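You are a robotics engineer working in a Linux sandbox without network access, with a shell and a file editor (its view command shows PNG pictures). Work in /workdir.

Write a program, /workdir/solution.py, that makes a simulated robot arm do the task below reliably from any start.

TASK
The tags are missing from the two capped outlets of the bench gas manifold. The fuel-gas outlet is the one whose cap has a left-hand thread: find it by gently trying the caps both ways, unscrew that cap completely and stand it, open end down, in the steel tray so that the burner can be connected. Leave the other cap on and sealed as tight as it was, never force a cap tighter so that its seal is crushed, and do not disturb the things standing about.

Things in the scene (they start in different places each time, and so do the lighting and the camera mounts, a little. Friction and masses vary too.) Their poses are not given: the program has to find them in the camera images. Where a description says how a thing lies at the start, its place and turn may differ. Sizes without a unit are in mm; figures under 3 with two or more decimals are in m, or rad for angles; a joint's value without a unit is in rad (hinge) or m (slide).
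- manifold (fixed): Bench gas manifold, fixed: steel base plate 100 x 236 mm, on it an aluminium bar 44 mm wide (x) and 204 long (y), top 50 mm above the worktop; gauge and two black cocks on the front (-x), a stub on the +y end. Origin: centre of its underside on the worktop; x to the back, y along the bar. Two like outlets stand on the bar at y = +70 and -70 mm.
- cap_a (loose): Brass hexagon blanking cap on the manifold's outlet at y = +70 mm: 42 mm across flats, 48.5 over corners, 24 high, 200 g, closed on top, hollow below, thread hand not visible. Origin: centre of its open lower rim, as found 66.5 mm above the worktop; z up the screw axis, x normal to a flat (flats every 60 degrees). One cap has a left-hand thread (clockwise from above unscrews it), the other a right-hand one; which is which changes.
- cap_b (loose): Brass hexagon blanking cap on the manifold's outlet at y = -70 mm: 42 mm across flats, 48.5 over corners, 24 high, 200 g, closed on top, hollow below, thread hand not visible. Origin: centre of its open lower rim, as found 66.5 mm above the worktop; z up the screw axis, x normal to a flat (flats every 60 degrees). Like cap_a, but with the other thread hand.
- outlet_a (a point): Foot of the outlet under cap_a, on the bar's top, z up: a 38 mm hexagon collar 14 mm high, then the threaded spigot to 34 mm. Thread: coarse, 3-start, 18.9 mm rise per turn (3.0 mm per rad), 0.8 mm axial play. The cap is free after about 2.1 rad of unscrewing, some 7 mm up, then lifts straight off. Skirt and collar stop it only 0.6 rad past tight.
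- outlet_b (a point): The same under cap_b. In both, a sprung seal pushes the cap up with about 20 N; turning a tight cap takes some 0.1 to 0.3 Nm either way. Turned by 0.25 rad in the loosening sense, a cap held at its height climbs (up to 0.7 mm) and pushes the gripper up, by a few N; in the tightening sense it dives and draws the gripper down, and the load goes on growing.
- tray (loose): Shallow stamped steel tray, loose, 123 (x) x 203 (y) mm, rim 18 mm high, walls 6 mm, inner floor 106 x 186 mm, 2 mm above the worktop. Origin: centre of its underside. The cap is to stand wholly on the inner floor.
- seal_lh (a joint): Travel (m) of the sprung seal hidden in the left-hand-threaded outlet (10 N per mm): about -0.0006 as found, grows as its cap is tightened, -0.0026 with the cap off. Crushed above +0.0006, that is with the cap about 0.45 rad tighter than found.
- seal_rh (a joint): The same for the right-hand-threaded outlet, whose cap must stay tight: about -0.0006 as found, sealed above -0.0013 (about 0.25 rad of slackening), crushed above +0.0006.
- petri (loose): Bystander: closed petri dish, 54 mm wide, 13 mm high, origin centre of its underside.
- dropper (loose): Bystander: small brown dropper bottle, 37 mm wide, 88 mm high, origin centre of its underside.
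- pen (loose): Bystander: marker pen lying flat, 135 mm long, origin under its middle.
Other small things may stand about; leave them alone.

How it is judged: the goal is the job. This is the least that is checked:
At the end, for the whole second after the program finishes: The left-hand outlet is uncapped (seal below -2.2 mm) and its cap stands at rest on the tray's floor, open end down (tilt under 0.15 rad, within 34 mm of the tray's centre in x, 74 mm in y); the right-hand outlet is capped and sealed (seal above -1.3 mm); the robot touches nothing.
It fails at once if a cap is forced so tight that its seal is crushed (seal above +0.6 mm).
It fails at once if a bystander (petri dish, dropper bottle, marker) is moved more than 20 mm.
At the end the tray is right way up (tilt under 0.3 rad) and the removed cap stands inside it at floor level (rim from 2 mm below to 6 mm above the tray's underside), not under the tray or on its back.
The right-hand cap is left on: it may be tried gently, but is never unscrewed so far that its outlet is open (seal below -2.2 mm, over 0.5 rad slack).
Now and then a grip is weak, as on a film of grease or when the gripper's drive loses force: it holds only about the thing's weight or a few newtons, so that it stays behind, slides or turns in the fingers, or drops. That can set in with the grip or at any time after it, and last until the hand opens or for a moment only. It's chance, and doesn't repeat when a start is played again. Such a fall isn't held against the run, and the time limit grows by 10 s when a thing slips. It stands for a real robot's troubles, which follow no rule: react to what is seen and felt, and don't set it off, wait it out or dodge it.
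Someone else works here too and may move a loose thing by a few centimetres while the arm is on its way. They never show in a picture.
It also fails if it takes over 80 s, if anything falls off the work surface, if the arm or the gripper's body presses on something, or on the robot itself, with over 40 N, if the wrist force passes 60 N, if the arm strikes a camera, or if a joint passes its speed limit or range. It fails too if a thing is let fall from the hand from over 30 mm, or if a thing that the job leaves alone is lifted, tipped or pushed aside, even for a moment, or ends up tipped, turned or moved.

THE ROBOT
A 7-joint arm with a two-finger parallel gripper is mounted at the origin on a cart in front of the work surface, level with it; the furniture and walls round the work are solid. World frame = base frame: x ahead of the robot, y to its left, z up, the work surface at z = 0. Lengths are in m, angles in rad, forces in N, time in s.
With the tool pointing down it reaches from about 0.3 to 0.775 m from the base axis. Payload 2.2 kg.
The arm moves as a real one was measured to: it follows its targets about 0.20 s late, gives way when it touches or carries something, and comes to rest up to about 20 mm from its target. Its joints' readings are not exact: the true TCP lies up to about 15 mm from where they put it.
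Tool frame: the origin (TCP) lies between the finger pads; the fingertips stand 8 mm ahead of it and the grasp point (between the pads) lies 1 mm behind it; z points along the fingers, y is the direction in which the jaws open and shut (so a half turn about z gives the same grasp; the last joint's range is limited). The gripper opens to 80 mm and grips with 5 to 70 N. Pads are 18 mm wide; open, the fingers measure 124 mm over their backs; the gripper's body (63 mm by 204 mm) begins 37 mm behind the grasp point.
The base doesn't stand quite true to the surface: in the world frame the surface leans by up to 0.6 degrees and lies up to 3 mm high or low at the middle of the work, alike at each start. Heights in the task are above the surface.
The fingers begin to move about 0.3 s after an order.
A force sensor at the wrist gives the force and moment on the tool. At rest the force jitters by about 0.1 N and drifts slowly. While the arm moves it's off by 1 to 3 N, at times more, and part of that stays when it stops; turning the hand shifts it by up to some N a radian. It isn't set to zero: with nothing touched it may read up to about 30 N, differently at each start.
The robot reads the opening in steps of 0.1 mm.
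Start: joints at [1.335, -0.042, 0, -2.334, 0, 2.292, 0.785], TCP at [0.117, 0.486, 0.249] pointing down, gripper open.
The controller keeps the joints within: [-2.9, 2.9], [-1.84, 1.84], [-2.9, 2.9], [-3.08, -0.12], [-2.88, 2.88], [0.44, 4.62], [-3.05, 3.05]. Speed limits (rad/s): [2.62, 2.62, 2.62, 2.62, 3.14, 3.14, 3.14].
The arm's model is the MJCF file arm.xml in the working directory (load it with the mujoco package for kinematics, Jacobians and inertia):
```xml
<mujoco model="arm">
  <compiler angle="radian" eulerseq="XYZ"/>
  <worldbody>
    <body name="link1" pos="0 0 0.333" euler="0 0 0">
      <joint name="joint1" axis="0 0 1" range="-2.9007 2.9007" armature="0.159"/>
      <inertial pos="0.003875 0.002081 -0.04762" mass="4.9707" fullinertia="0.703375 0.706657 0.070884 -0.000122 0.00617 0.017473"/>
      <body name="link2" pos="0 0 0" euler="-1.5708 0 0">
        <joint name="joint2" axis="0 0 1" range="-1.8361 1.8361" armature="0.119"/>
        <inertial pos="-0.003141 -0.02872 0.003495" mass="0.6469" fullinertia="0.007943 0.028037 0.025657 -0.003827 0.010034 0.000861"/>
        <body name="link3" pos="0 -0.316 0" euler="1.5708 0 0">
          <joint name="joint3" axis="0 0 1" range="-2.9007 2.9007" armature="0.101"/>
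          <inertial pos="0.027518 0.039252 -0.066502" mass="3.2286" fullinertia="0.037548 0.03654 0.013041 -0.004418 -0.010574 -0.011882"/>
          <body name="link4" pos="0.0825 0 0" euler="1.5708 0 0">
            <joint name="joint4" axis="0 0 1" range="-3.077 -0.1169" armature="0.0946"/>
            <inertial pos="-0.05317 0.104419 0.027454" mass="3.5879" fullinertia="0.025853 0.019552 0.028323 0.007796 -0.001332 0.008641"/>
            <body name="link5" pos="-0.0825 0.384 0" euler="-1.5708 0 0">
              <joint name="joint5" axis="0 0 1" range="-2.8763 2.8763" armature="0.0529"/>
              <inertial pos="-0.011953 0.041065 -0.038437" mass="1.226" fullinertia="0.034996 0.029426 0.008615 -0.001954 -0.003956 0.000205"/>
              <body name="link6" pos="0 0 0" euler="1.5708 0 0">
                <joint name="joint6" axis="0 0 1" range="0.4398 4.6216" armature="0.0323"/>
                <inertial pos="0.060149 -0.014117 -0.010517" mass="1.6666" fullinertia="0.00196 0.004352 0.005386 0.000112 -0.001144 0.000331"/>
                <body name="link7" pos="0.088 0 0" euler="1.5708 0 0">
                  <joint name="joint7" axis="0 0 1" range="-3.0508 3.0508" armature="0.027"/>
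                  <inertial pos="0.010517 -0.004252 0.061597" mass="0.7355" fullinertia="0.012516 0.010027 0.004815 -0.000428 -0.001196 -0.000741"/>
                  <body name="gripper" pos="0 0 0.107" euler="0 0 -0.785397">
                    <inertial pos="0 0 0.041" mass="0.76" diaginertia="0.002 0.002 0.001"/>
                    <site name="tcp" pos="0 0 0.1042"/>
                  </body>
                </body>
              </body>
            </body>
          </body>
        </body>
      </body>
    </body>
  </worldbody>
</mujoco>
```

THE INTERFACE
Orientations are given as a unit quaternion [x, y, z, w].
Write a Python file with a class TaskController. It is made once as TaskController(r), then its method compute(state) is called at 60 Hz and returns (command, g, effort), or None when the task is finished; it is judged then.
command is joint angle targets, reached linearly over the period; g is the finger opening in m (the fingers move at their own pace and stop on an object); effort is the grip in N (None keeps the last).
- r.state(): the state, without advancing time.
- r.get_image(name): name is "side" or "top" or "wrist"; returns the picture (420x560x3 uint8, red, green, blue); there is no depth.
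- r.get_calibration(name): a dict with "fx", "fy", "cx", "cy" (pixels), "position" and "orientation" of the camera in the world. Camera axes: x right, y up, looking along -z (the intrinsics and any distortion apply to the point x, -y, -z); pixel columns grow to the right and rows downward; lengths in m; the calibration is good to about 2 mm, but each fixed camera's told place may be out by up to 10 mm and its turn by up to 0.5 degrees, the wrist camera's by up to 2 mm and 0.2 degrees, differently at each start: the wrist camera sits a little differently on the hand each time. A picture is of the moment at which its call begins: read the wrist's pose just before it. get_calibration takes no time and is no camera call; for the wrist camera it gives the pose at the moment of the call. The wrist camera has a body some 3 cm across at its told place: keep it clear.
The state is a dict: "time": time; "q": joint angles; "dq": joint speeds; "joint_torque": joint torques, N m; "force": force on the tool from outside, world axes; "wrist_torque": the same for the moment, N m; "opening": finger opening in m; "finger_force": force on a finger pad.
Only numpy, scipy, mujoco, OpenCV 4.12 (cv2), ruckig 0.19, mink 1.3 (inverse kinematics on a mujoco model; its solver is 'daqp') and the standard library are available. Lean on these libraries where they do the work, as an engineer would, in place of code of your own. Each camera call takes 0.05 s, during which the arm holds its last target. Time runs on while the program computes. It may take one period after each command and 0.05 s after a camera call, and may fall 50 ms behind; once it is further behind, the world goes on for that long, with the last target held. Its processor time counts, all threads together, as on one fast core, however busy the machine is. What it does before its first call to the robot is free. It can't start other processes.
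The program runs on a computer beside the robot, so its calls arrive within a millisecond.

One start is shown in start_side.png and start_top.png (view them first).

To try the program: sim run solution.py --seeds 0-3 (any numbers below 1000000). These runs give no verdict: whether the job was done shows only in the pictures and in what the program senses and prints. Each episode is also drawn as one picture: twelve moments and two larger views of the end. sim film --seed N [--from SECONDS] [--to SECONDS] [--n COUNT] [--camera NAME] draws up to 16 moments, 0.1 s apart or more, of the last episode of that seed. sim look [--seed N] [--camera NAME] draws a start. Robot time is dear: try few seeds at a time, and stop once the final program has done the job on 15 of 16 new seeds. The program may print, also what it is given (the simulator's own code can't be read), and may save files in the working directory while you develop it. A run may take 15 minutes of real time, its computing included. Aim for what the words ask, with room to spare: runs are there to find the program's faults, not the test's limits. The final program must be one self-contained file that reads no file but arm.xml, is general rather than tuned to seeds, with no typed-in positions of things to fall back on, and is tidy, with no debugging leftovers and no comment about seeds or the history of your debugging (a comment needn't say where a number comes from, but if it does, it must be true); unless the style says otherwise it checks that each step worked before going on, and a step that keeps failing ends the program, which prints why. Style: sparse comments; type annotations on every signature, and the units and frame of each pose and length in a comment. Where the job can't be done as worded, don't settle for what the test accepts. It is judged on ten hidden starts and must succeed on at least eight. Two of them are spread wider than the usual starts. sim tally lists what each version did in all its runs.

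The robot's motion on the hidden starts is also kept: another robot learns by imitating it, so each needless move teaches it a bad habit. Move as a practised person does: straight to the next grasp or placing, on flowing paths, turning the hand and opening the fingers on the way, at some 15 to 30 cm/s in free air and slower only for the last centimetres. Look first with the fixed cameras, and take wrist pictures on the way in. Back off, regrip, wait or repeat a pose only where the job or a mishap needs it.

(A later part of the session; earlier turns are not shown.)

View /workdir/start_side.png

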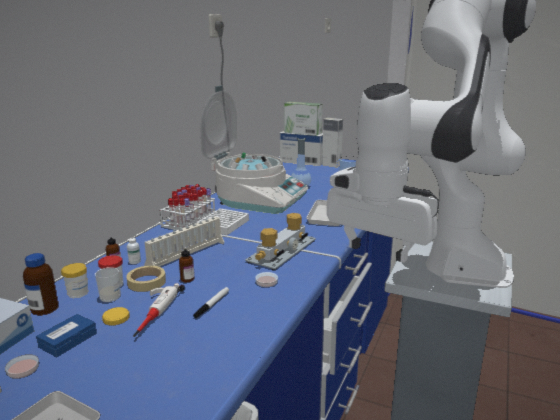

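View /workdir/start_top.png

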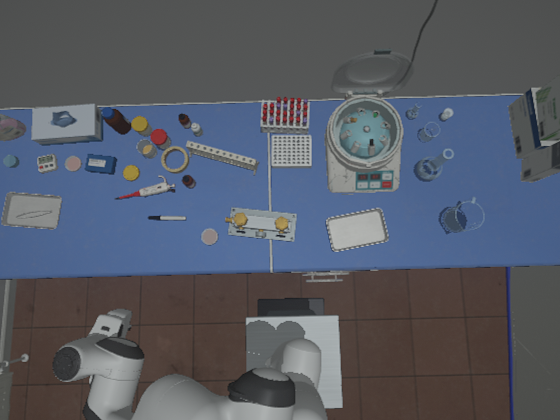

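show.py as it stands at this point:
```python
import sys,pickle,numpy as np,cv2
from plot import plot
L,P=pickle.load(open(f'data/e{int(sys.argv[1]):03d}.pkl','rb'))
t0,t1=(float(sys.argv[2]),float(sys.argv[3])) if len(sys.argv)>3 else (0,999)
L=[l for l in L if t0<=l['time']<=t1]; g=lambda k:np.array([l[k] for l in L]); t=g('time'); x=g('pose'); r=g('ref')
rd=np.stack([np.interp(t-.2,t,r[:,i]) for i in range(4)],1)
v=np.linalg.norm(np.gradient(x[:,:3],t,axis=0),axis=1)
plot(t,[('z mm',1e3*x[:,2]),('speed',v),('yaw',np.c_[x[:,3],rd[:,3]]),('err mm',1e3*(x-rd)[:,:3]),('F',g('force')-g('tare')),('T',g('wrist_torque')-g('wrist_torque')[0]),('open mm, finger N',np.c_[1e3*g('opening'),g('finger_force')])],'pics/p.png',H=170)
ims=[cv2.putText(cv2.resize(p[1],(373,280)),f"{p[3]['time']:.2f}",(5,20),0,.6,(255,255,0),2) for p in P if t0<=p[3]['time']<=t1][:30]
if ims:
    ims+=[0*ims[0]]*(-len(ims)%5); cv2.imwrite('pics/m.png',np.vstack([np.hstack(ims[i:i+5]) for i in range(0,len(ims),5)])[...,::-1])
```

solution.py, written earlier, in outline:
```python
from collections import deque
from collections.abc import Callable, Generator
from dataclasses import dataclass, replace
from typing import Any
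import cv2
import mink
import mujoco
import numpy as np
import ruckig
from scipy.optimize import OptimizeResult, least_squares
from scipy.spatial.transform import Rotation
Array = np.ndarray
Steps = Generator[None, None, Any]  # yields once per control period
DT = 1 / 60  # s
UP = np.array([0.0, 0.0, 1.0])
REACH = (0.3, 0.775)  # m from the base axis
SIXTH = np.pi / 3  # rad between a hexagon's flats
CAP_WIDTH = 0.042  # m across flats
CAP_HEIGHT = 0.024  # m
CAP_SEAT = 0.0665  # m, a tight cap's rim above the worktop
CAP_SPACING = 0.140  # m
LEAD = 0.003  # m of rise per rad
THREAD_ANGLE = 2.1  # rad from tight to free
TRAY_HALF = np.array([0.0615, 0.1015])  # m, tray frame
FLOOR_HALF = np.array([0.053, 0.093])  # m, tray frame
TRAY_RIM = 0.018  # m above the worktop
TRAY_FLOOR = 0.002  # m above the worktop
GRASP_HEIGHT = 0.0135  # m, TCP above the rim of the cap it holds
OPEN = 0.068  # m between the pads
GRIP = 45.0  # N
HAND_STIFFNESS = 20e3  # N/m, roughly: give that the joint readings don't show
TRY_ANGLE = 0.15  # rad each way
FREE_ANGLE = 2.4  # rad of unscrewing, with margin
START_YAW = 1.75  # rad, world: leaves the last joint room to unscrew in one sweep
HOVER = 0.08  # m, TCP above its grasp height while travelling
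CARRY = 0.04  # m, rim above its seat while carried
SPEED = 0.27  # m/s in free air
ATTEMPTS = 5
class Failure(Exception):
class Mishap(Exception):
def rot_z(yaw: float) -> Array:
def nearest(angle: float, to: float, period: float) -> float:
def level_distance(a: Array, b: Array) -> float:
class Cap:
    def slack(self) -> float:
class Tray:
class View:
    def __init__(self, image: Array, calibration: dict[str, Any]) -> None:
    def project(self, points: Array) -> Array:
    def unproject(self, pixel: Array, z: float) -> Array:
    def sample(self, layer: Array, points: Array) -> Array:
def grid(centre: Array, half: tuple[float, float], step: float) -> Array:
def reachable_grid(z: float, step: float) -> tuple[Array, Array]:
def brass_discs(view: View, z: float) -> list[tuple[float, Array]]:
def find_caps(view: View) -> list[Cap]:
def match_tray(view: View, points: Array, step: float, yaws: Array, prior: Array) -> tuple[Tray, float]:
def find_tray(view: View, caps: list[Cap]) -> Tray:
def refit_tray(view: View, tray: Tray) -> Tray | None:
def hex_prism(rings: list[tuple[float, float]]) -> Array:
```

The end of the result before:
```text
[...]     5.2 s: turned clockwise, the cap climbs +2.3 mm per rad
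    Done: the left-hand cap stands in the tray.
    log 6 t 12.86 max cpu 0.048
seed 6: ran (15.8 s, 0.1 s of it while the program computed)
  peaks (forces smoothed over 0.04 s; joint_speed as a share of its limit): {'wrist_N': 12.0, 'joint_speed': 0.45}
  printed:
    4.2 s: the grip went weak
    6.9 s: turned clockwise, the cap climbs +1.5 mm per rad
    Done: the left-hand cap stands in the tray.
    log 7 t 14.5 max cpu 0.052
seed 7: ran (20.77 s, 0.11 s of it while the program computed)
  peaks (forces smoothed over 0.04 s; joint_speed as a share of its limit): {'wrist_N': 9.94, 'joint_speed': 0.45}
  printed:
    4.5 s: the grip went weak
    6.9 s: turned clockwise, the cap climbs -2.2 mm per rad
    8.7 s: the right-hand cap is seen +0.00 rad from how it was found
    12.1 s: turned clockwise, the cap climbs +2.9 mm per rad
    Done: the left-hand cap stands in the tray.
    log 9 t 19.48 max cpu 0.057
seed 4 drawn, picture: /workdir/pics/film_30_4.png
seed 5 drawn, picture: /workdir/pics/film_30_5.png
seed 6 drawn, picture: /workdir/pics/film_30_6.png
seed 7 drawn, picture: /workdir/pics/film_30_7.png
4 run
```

```bash
cd /workdir; python show.py 7; cp pics/p.png pics/p2.png; python show.py 9
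```

View /workdir/pics/p.png

View /workdir/pics/p2.png

View /workdir/pics/m.png

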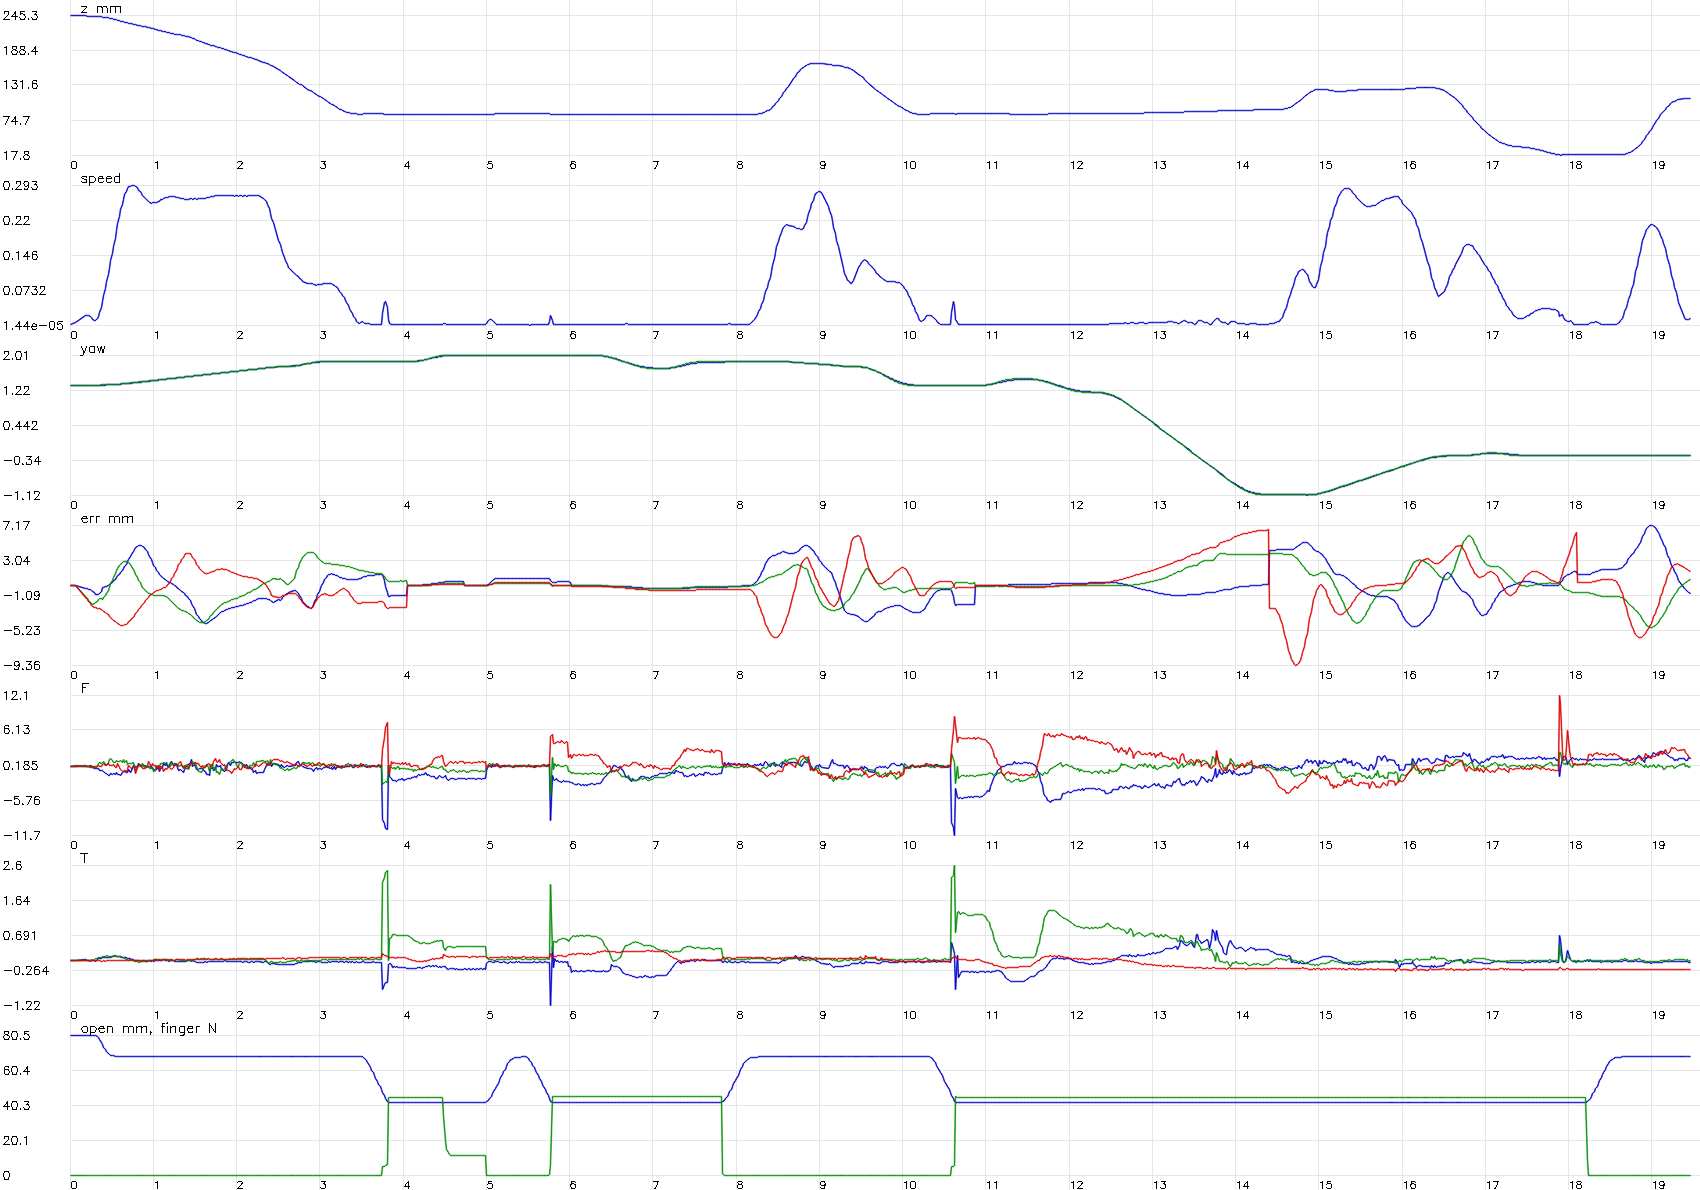

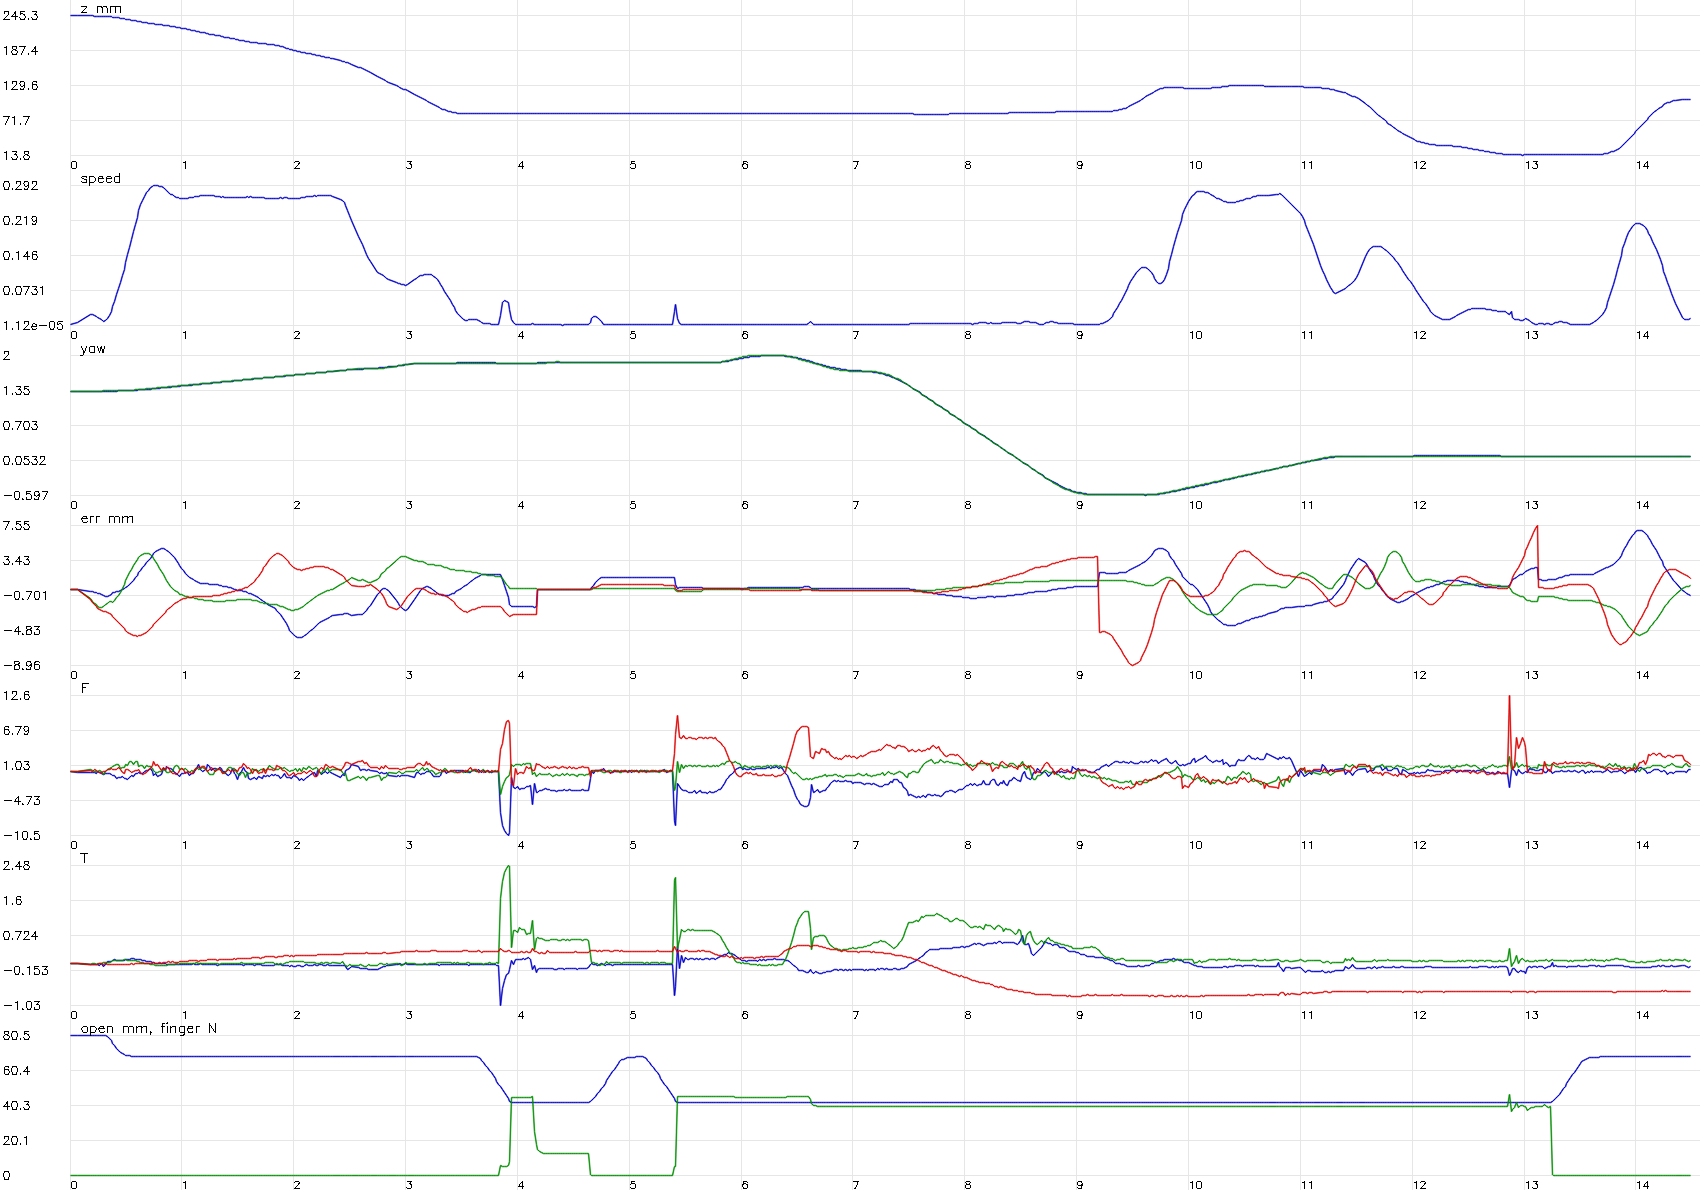

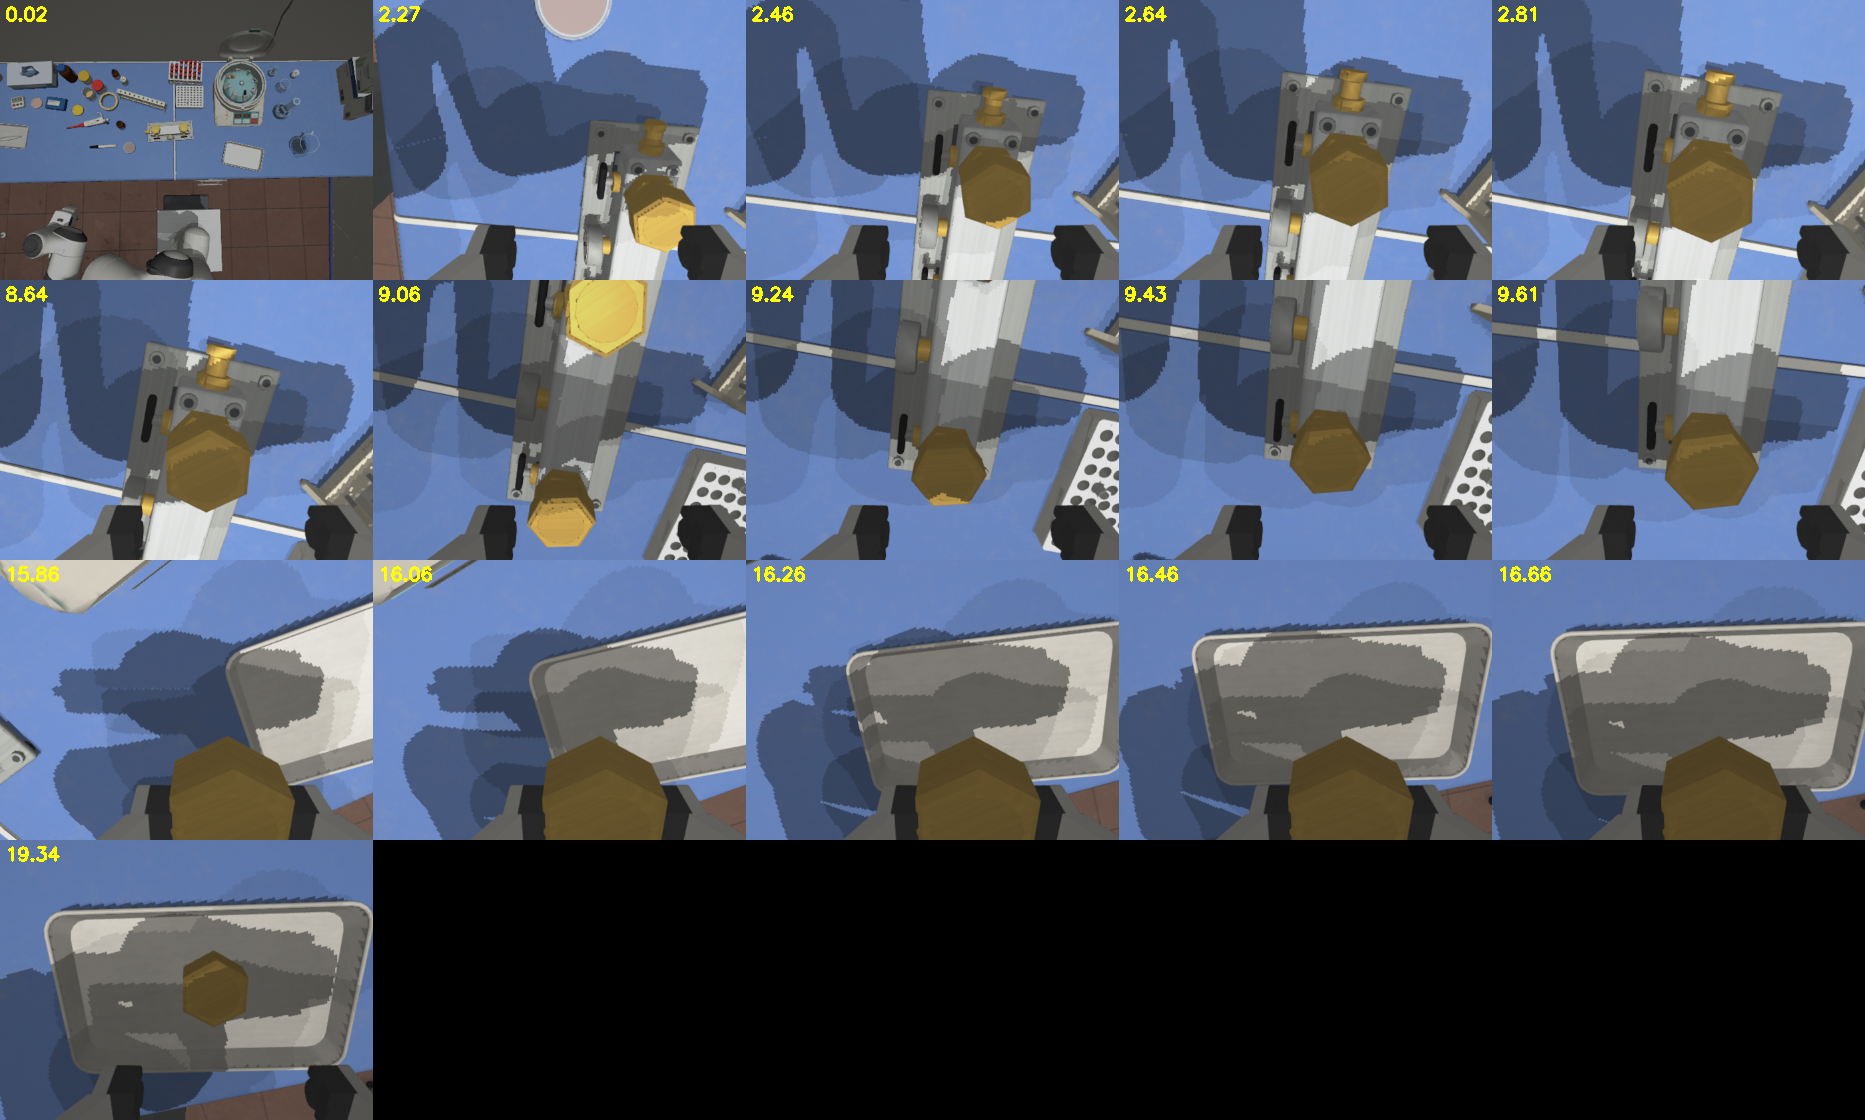

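```bash
cd /workdir; cat > t_tray.py <<'E'
from solution import *
import pickle,sys,solution
np.set_printoptions(precision=3,suppress=True)
mt=solution.match_tray; sc=[]
def w(*a):
    r=mt(*a); sc.append(r); return r
solution.match_tray=w
for k in sys.argv[1:]:
  L,P=pickle.load(open(f'data/e{int(k):03d}.pkl','rb')); v=View(*P[0][1:3]); caps=find_caps(v); tr=find_tray(v,caps); print(k,tr.pos,tr.yaw)
  A=Arm(L[0]); tr.pos[2]=min(l['pose'][2] for l in L)-.0145
  for p in P[1:]:
    A.sense(p[3])
    if p[0]=='wrist' and level_distance(A.pose,tr.pos)<.14:
        v=View(*p[1:3]); r=refit_tray(v,tr); tr=r or tr; print('  ',round(p[3]['time'],2),round(level_distance(A.pose,tr.pos),3),sc[-1][0].pos,round(sc[-1][0].yaw,2),round(float(sc[-1][1]),2),np.percentile(v.sample(p[1][...,1],grid(tr.pos+[.02,0,0],(.02,.04),.004)),10).round())
E
python t_tray.py 4 5 6 7 8 9
cat > inject.py <<'E'

_T2=TaskController
class TaskController(_T2):
    def __init__(s,r):
        super().__init__(r); s._plan=list(PLAN); s._until=-1
    def compute(s,st):
        out=super().compute(st)
        if out is None: return None
        t=st['time']; c=[c for c in s.caps if c.slack>1.0 or not c.on_outlet]
        if s._plan and c and s.holding and t>s._until+2:
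            c=c[0]; kind,val=s._plan[0]; p=s.arm.planned(.1)[0]
            if (kind=='slack' and c.slack>val) or (kind=='seat' and not c.on_outlet and level_distance(p,c.seat)>val) or (kind=='tray' and not s.arm.in_contact and level_distance(p,s.tray.pos)<val):
                print('inject',kind,val,round(t,2)); s._plan.pop(0); s._until=t+.35
        if t<s._until: out=(out[0],.046,out[2])
        return out
E
mk(){ (cat solution.py devtail.py; echo "PLAN=$1"; cat inject.py) > $2; }
mk "[('slack',1.1),('slack',2.37),('tray',.16)]" inj1.py; mk "[('seat',.04),('tray',.1)]" inj2.py
sim run inj1.py --seeds 5; sim run inj2.py --seeds 6
```

```text
4 [ 0.4  -0.37  0.  ] -0.125
   15.16 0.096 [ 0.404 -0.386  0.002] -0.2 0.41 105.0
   15.38 0.054 [ 0.408 -0.386  0.002] -0.12 0.59 97.0
   15.61 0.017 [ 0.408 -0.39   0.002] -0.12 0.66 90.0
   15.84 0.009 [ 0.408 -0.39   0.002] -0.05 0.65 89.0
   18.57 0.005 [ 0.404 -0.39   0.002] -0.05 0.7 66.0
5 [ 0.39  -0.215  0.   ] 0.0
   17.39 0.102 [ 0.386 -0.207  0.003] 0.08 0.36 109.0
   17.62 0.05 [ 0.386 -0.219  0.003] 0.08 0.54 103.0
   17.86 0.02 [ 0.386 -0.227  0.003] 0.08 0.67 96.0
   18.09 0.01 [ 0.386 -0.227  0.003] 0.08 0.69 94.0
   18.32 0.001 [ 0.386 -0.223  0.003] 0.08 0.6 90.0
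   20.84 0.004 [ 0.386 -0.227  0.003] 0.08 0.67 75.0
6 [ 0.455 -0.295  0.   ] 0.125
   9.24 0.114 [ 0.459 -0.303  0.001] -0.02 0.37 0.0
   9.44 0.068 [ 0.459 -0.303  0.001] 0.05 0.51 139.0
   9.64 0.026 [ 0.463 -0.303  0.001] 0.05 0.64 127.0
   9.84 0.013 [ 0.459 -0.307  0.001] 0.12 0.69 122.0
   10.04 0.005 [ 0.459 -0.303  0.001] 0.12 0.67 122.0
   12.72 0.005 [ 0.459 -0.307  0.001] 0.05 0.72 87.0
7 [ 0.43  -0.325  0.   ] 0.125
   10.73 0.113 [ 0.43  -0.329 -0.001] 0.12 0.38 0.0
   10.93 0.06 [ 0.43  -0.325 -0.001] -0.02 0.54 162.0
   11.13 0.025 [ 0.426 -0.329 -0.001] 0.12 0.63 108.0
   11.33 0.014 [ 0.426 -0.333 -0.001] 0.2 0.66 103.0
   11.53 0.007 [ 0.426 -0.329 -0.001] 0.12 0.64 126.0
   14.37 0.005 [ 0.426 -0.329 -0.001] 0.12 0.67 85.0
8 [ 0.45 -0.38  0.  ] 0.0
   16.23 0.111 [ 0.462 -0.384  0.002] -0.22 0.35 0.0
   16.43 0.071 [ 0.462 -0.396  0.002] 0.0 0.49 126.0
   16.62 0.029 [ 0.462 -0.396  0.002] 0.0 0.67 114.0
   16.82 0.014 [ 0.462 -0.4    0.002] 0.0 0.72 109.0
   17.02 0.002 [ 0.462 -0.396  0.002] 0.0 0.7 106.0
   19.66 0.004 [ 0.462 -0.396  0.002] 0.0 0.79 75.0
9 [ 0.42  -0.285  0.   ] -0.25
   15.86 0.115 [ 0.42  -0.289  0.003] -0.25 0.35 0.0
   16.06 0.067 [ 0.42  -0.289  0.003] -0.25 0.5 98.0
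   16.26 0.028 [ 0.42  -0.293  0.003] -0.25 0.64 92.0
   16.46 0.014 [ 0.416 -0.297  0.003] -0.18 0.7 90.0
   16.66 0.006 [ 0.42  -0.293  0.003] -0.18 0.65 89.0
   19.34 0.003 [ 0.416 -0.297  0.003] -0.25 0.76 70.0
seed 5: stopped at 25.05 s: the force at the wrist passed 60 N (25.05 s, 0.11 s of it while the program computed)
  peaks (forces smoothed over 0.04 s; joint_speed as a share of its limit): {'wrist_N': 61.23, 'joint_speed': 0.54}
  printed:
    3.9 s: the grip went weak
    6.6 s: turned clockwise, the cap climbs +1.7 mm per rad
    inject slack 1.1 7.74
    8.1 s: the grip went weak
    inject slack 2.37 12.47
    13.3 s: the cap dropped
    inject tray 0.16 18.52
    19.3 s: the cap dropped
    22.0 s: the hand met something on the way down
    24.8 s: the hand met something on the way down
    Stopped: move_to_tray went wrong 5 times
seed 5 drawn, picture: /workdir/pics/film_31_5.png
1 run
seed 6: ran (30.7 s, 0.18 s of it while the program computed)
  peaks (forces smoothed over 0.04 s; joint_speed as a share of its limit): {'wrist_N': 39.79, 'joint_speed': 0.57}
  printed:
    5.4 s: turned clockwise, the cap climbs +2.9 mm per rad
    inject seat 0.04 8.23
    9.0 s: the cap dropped
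    13.4 s: the hand met something on the way down
    inject tray 0.1 18.32
    19.1 s: the cap dropped
    23.5 s: the cap doesn't come off
    28.4 s: the grip went weak
    Stopped: move_to_tray went wrong 5 times
    log 10 t 29.35 max cpu 0.056
seed 6 drawn, picture: /workdir/pics/film_32_6.png
1 run
```

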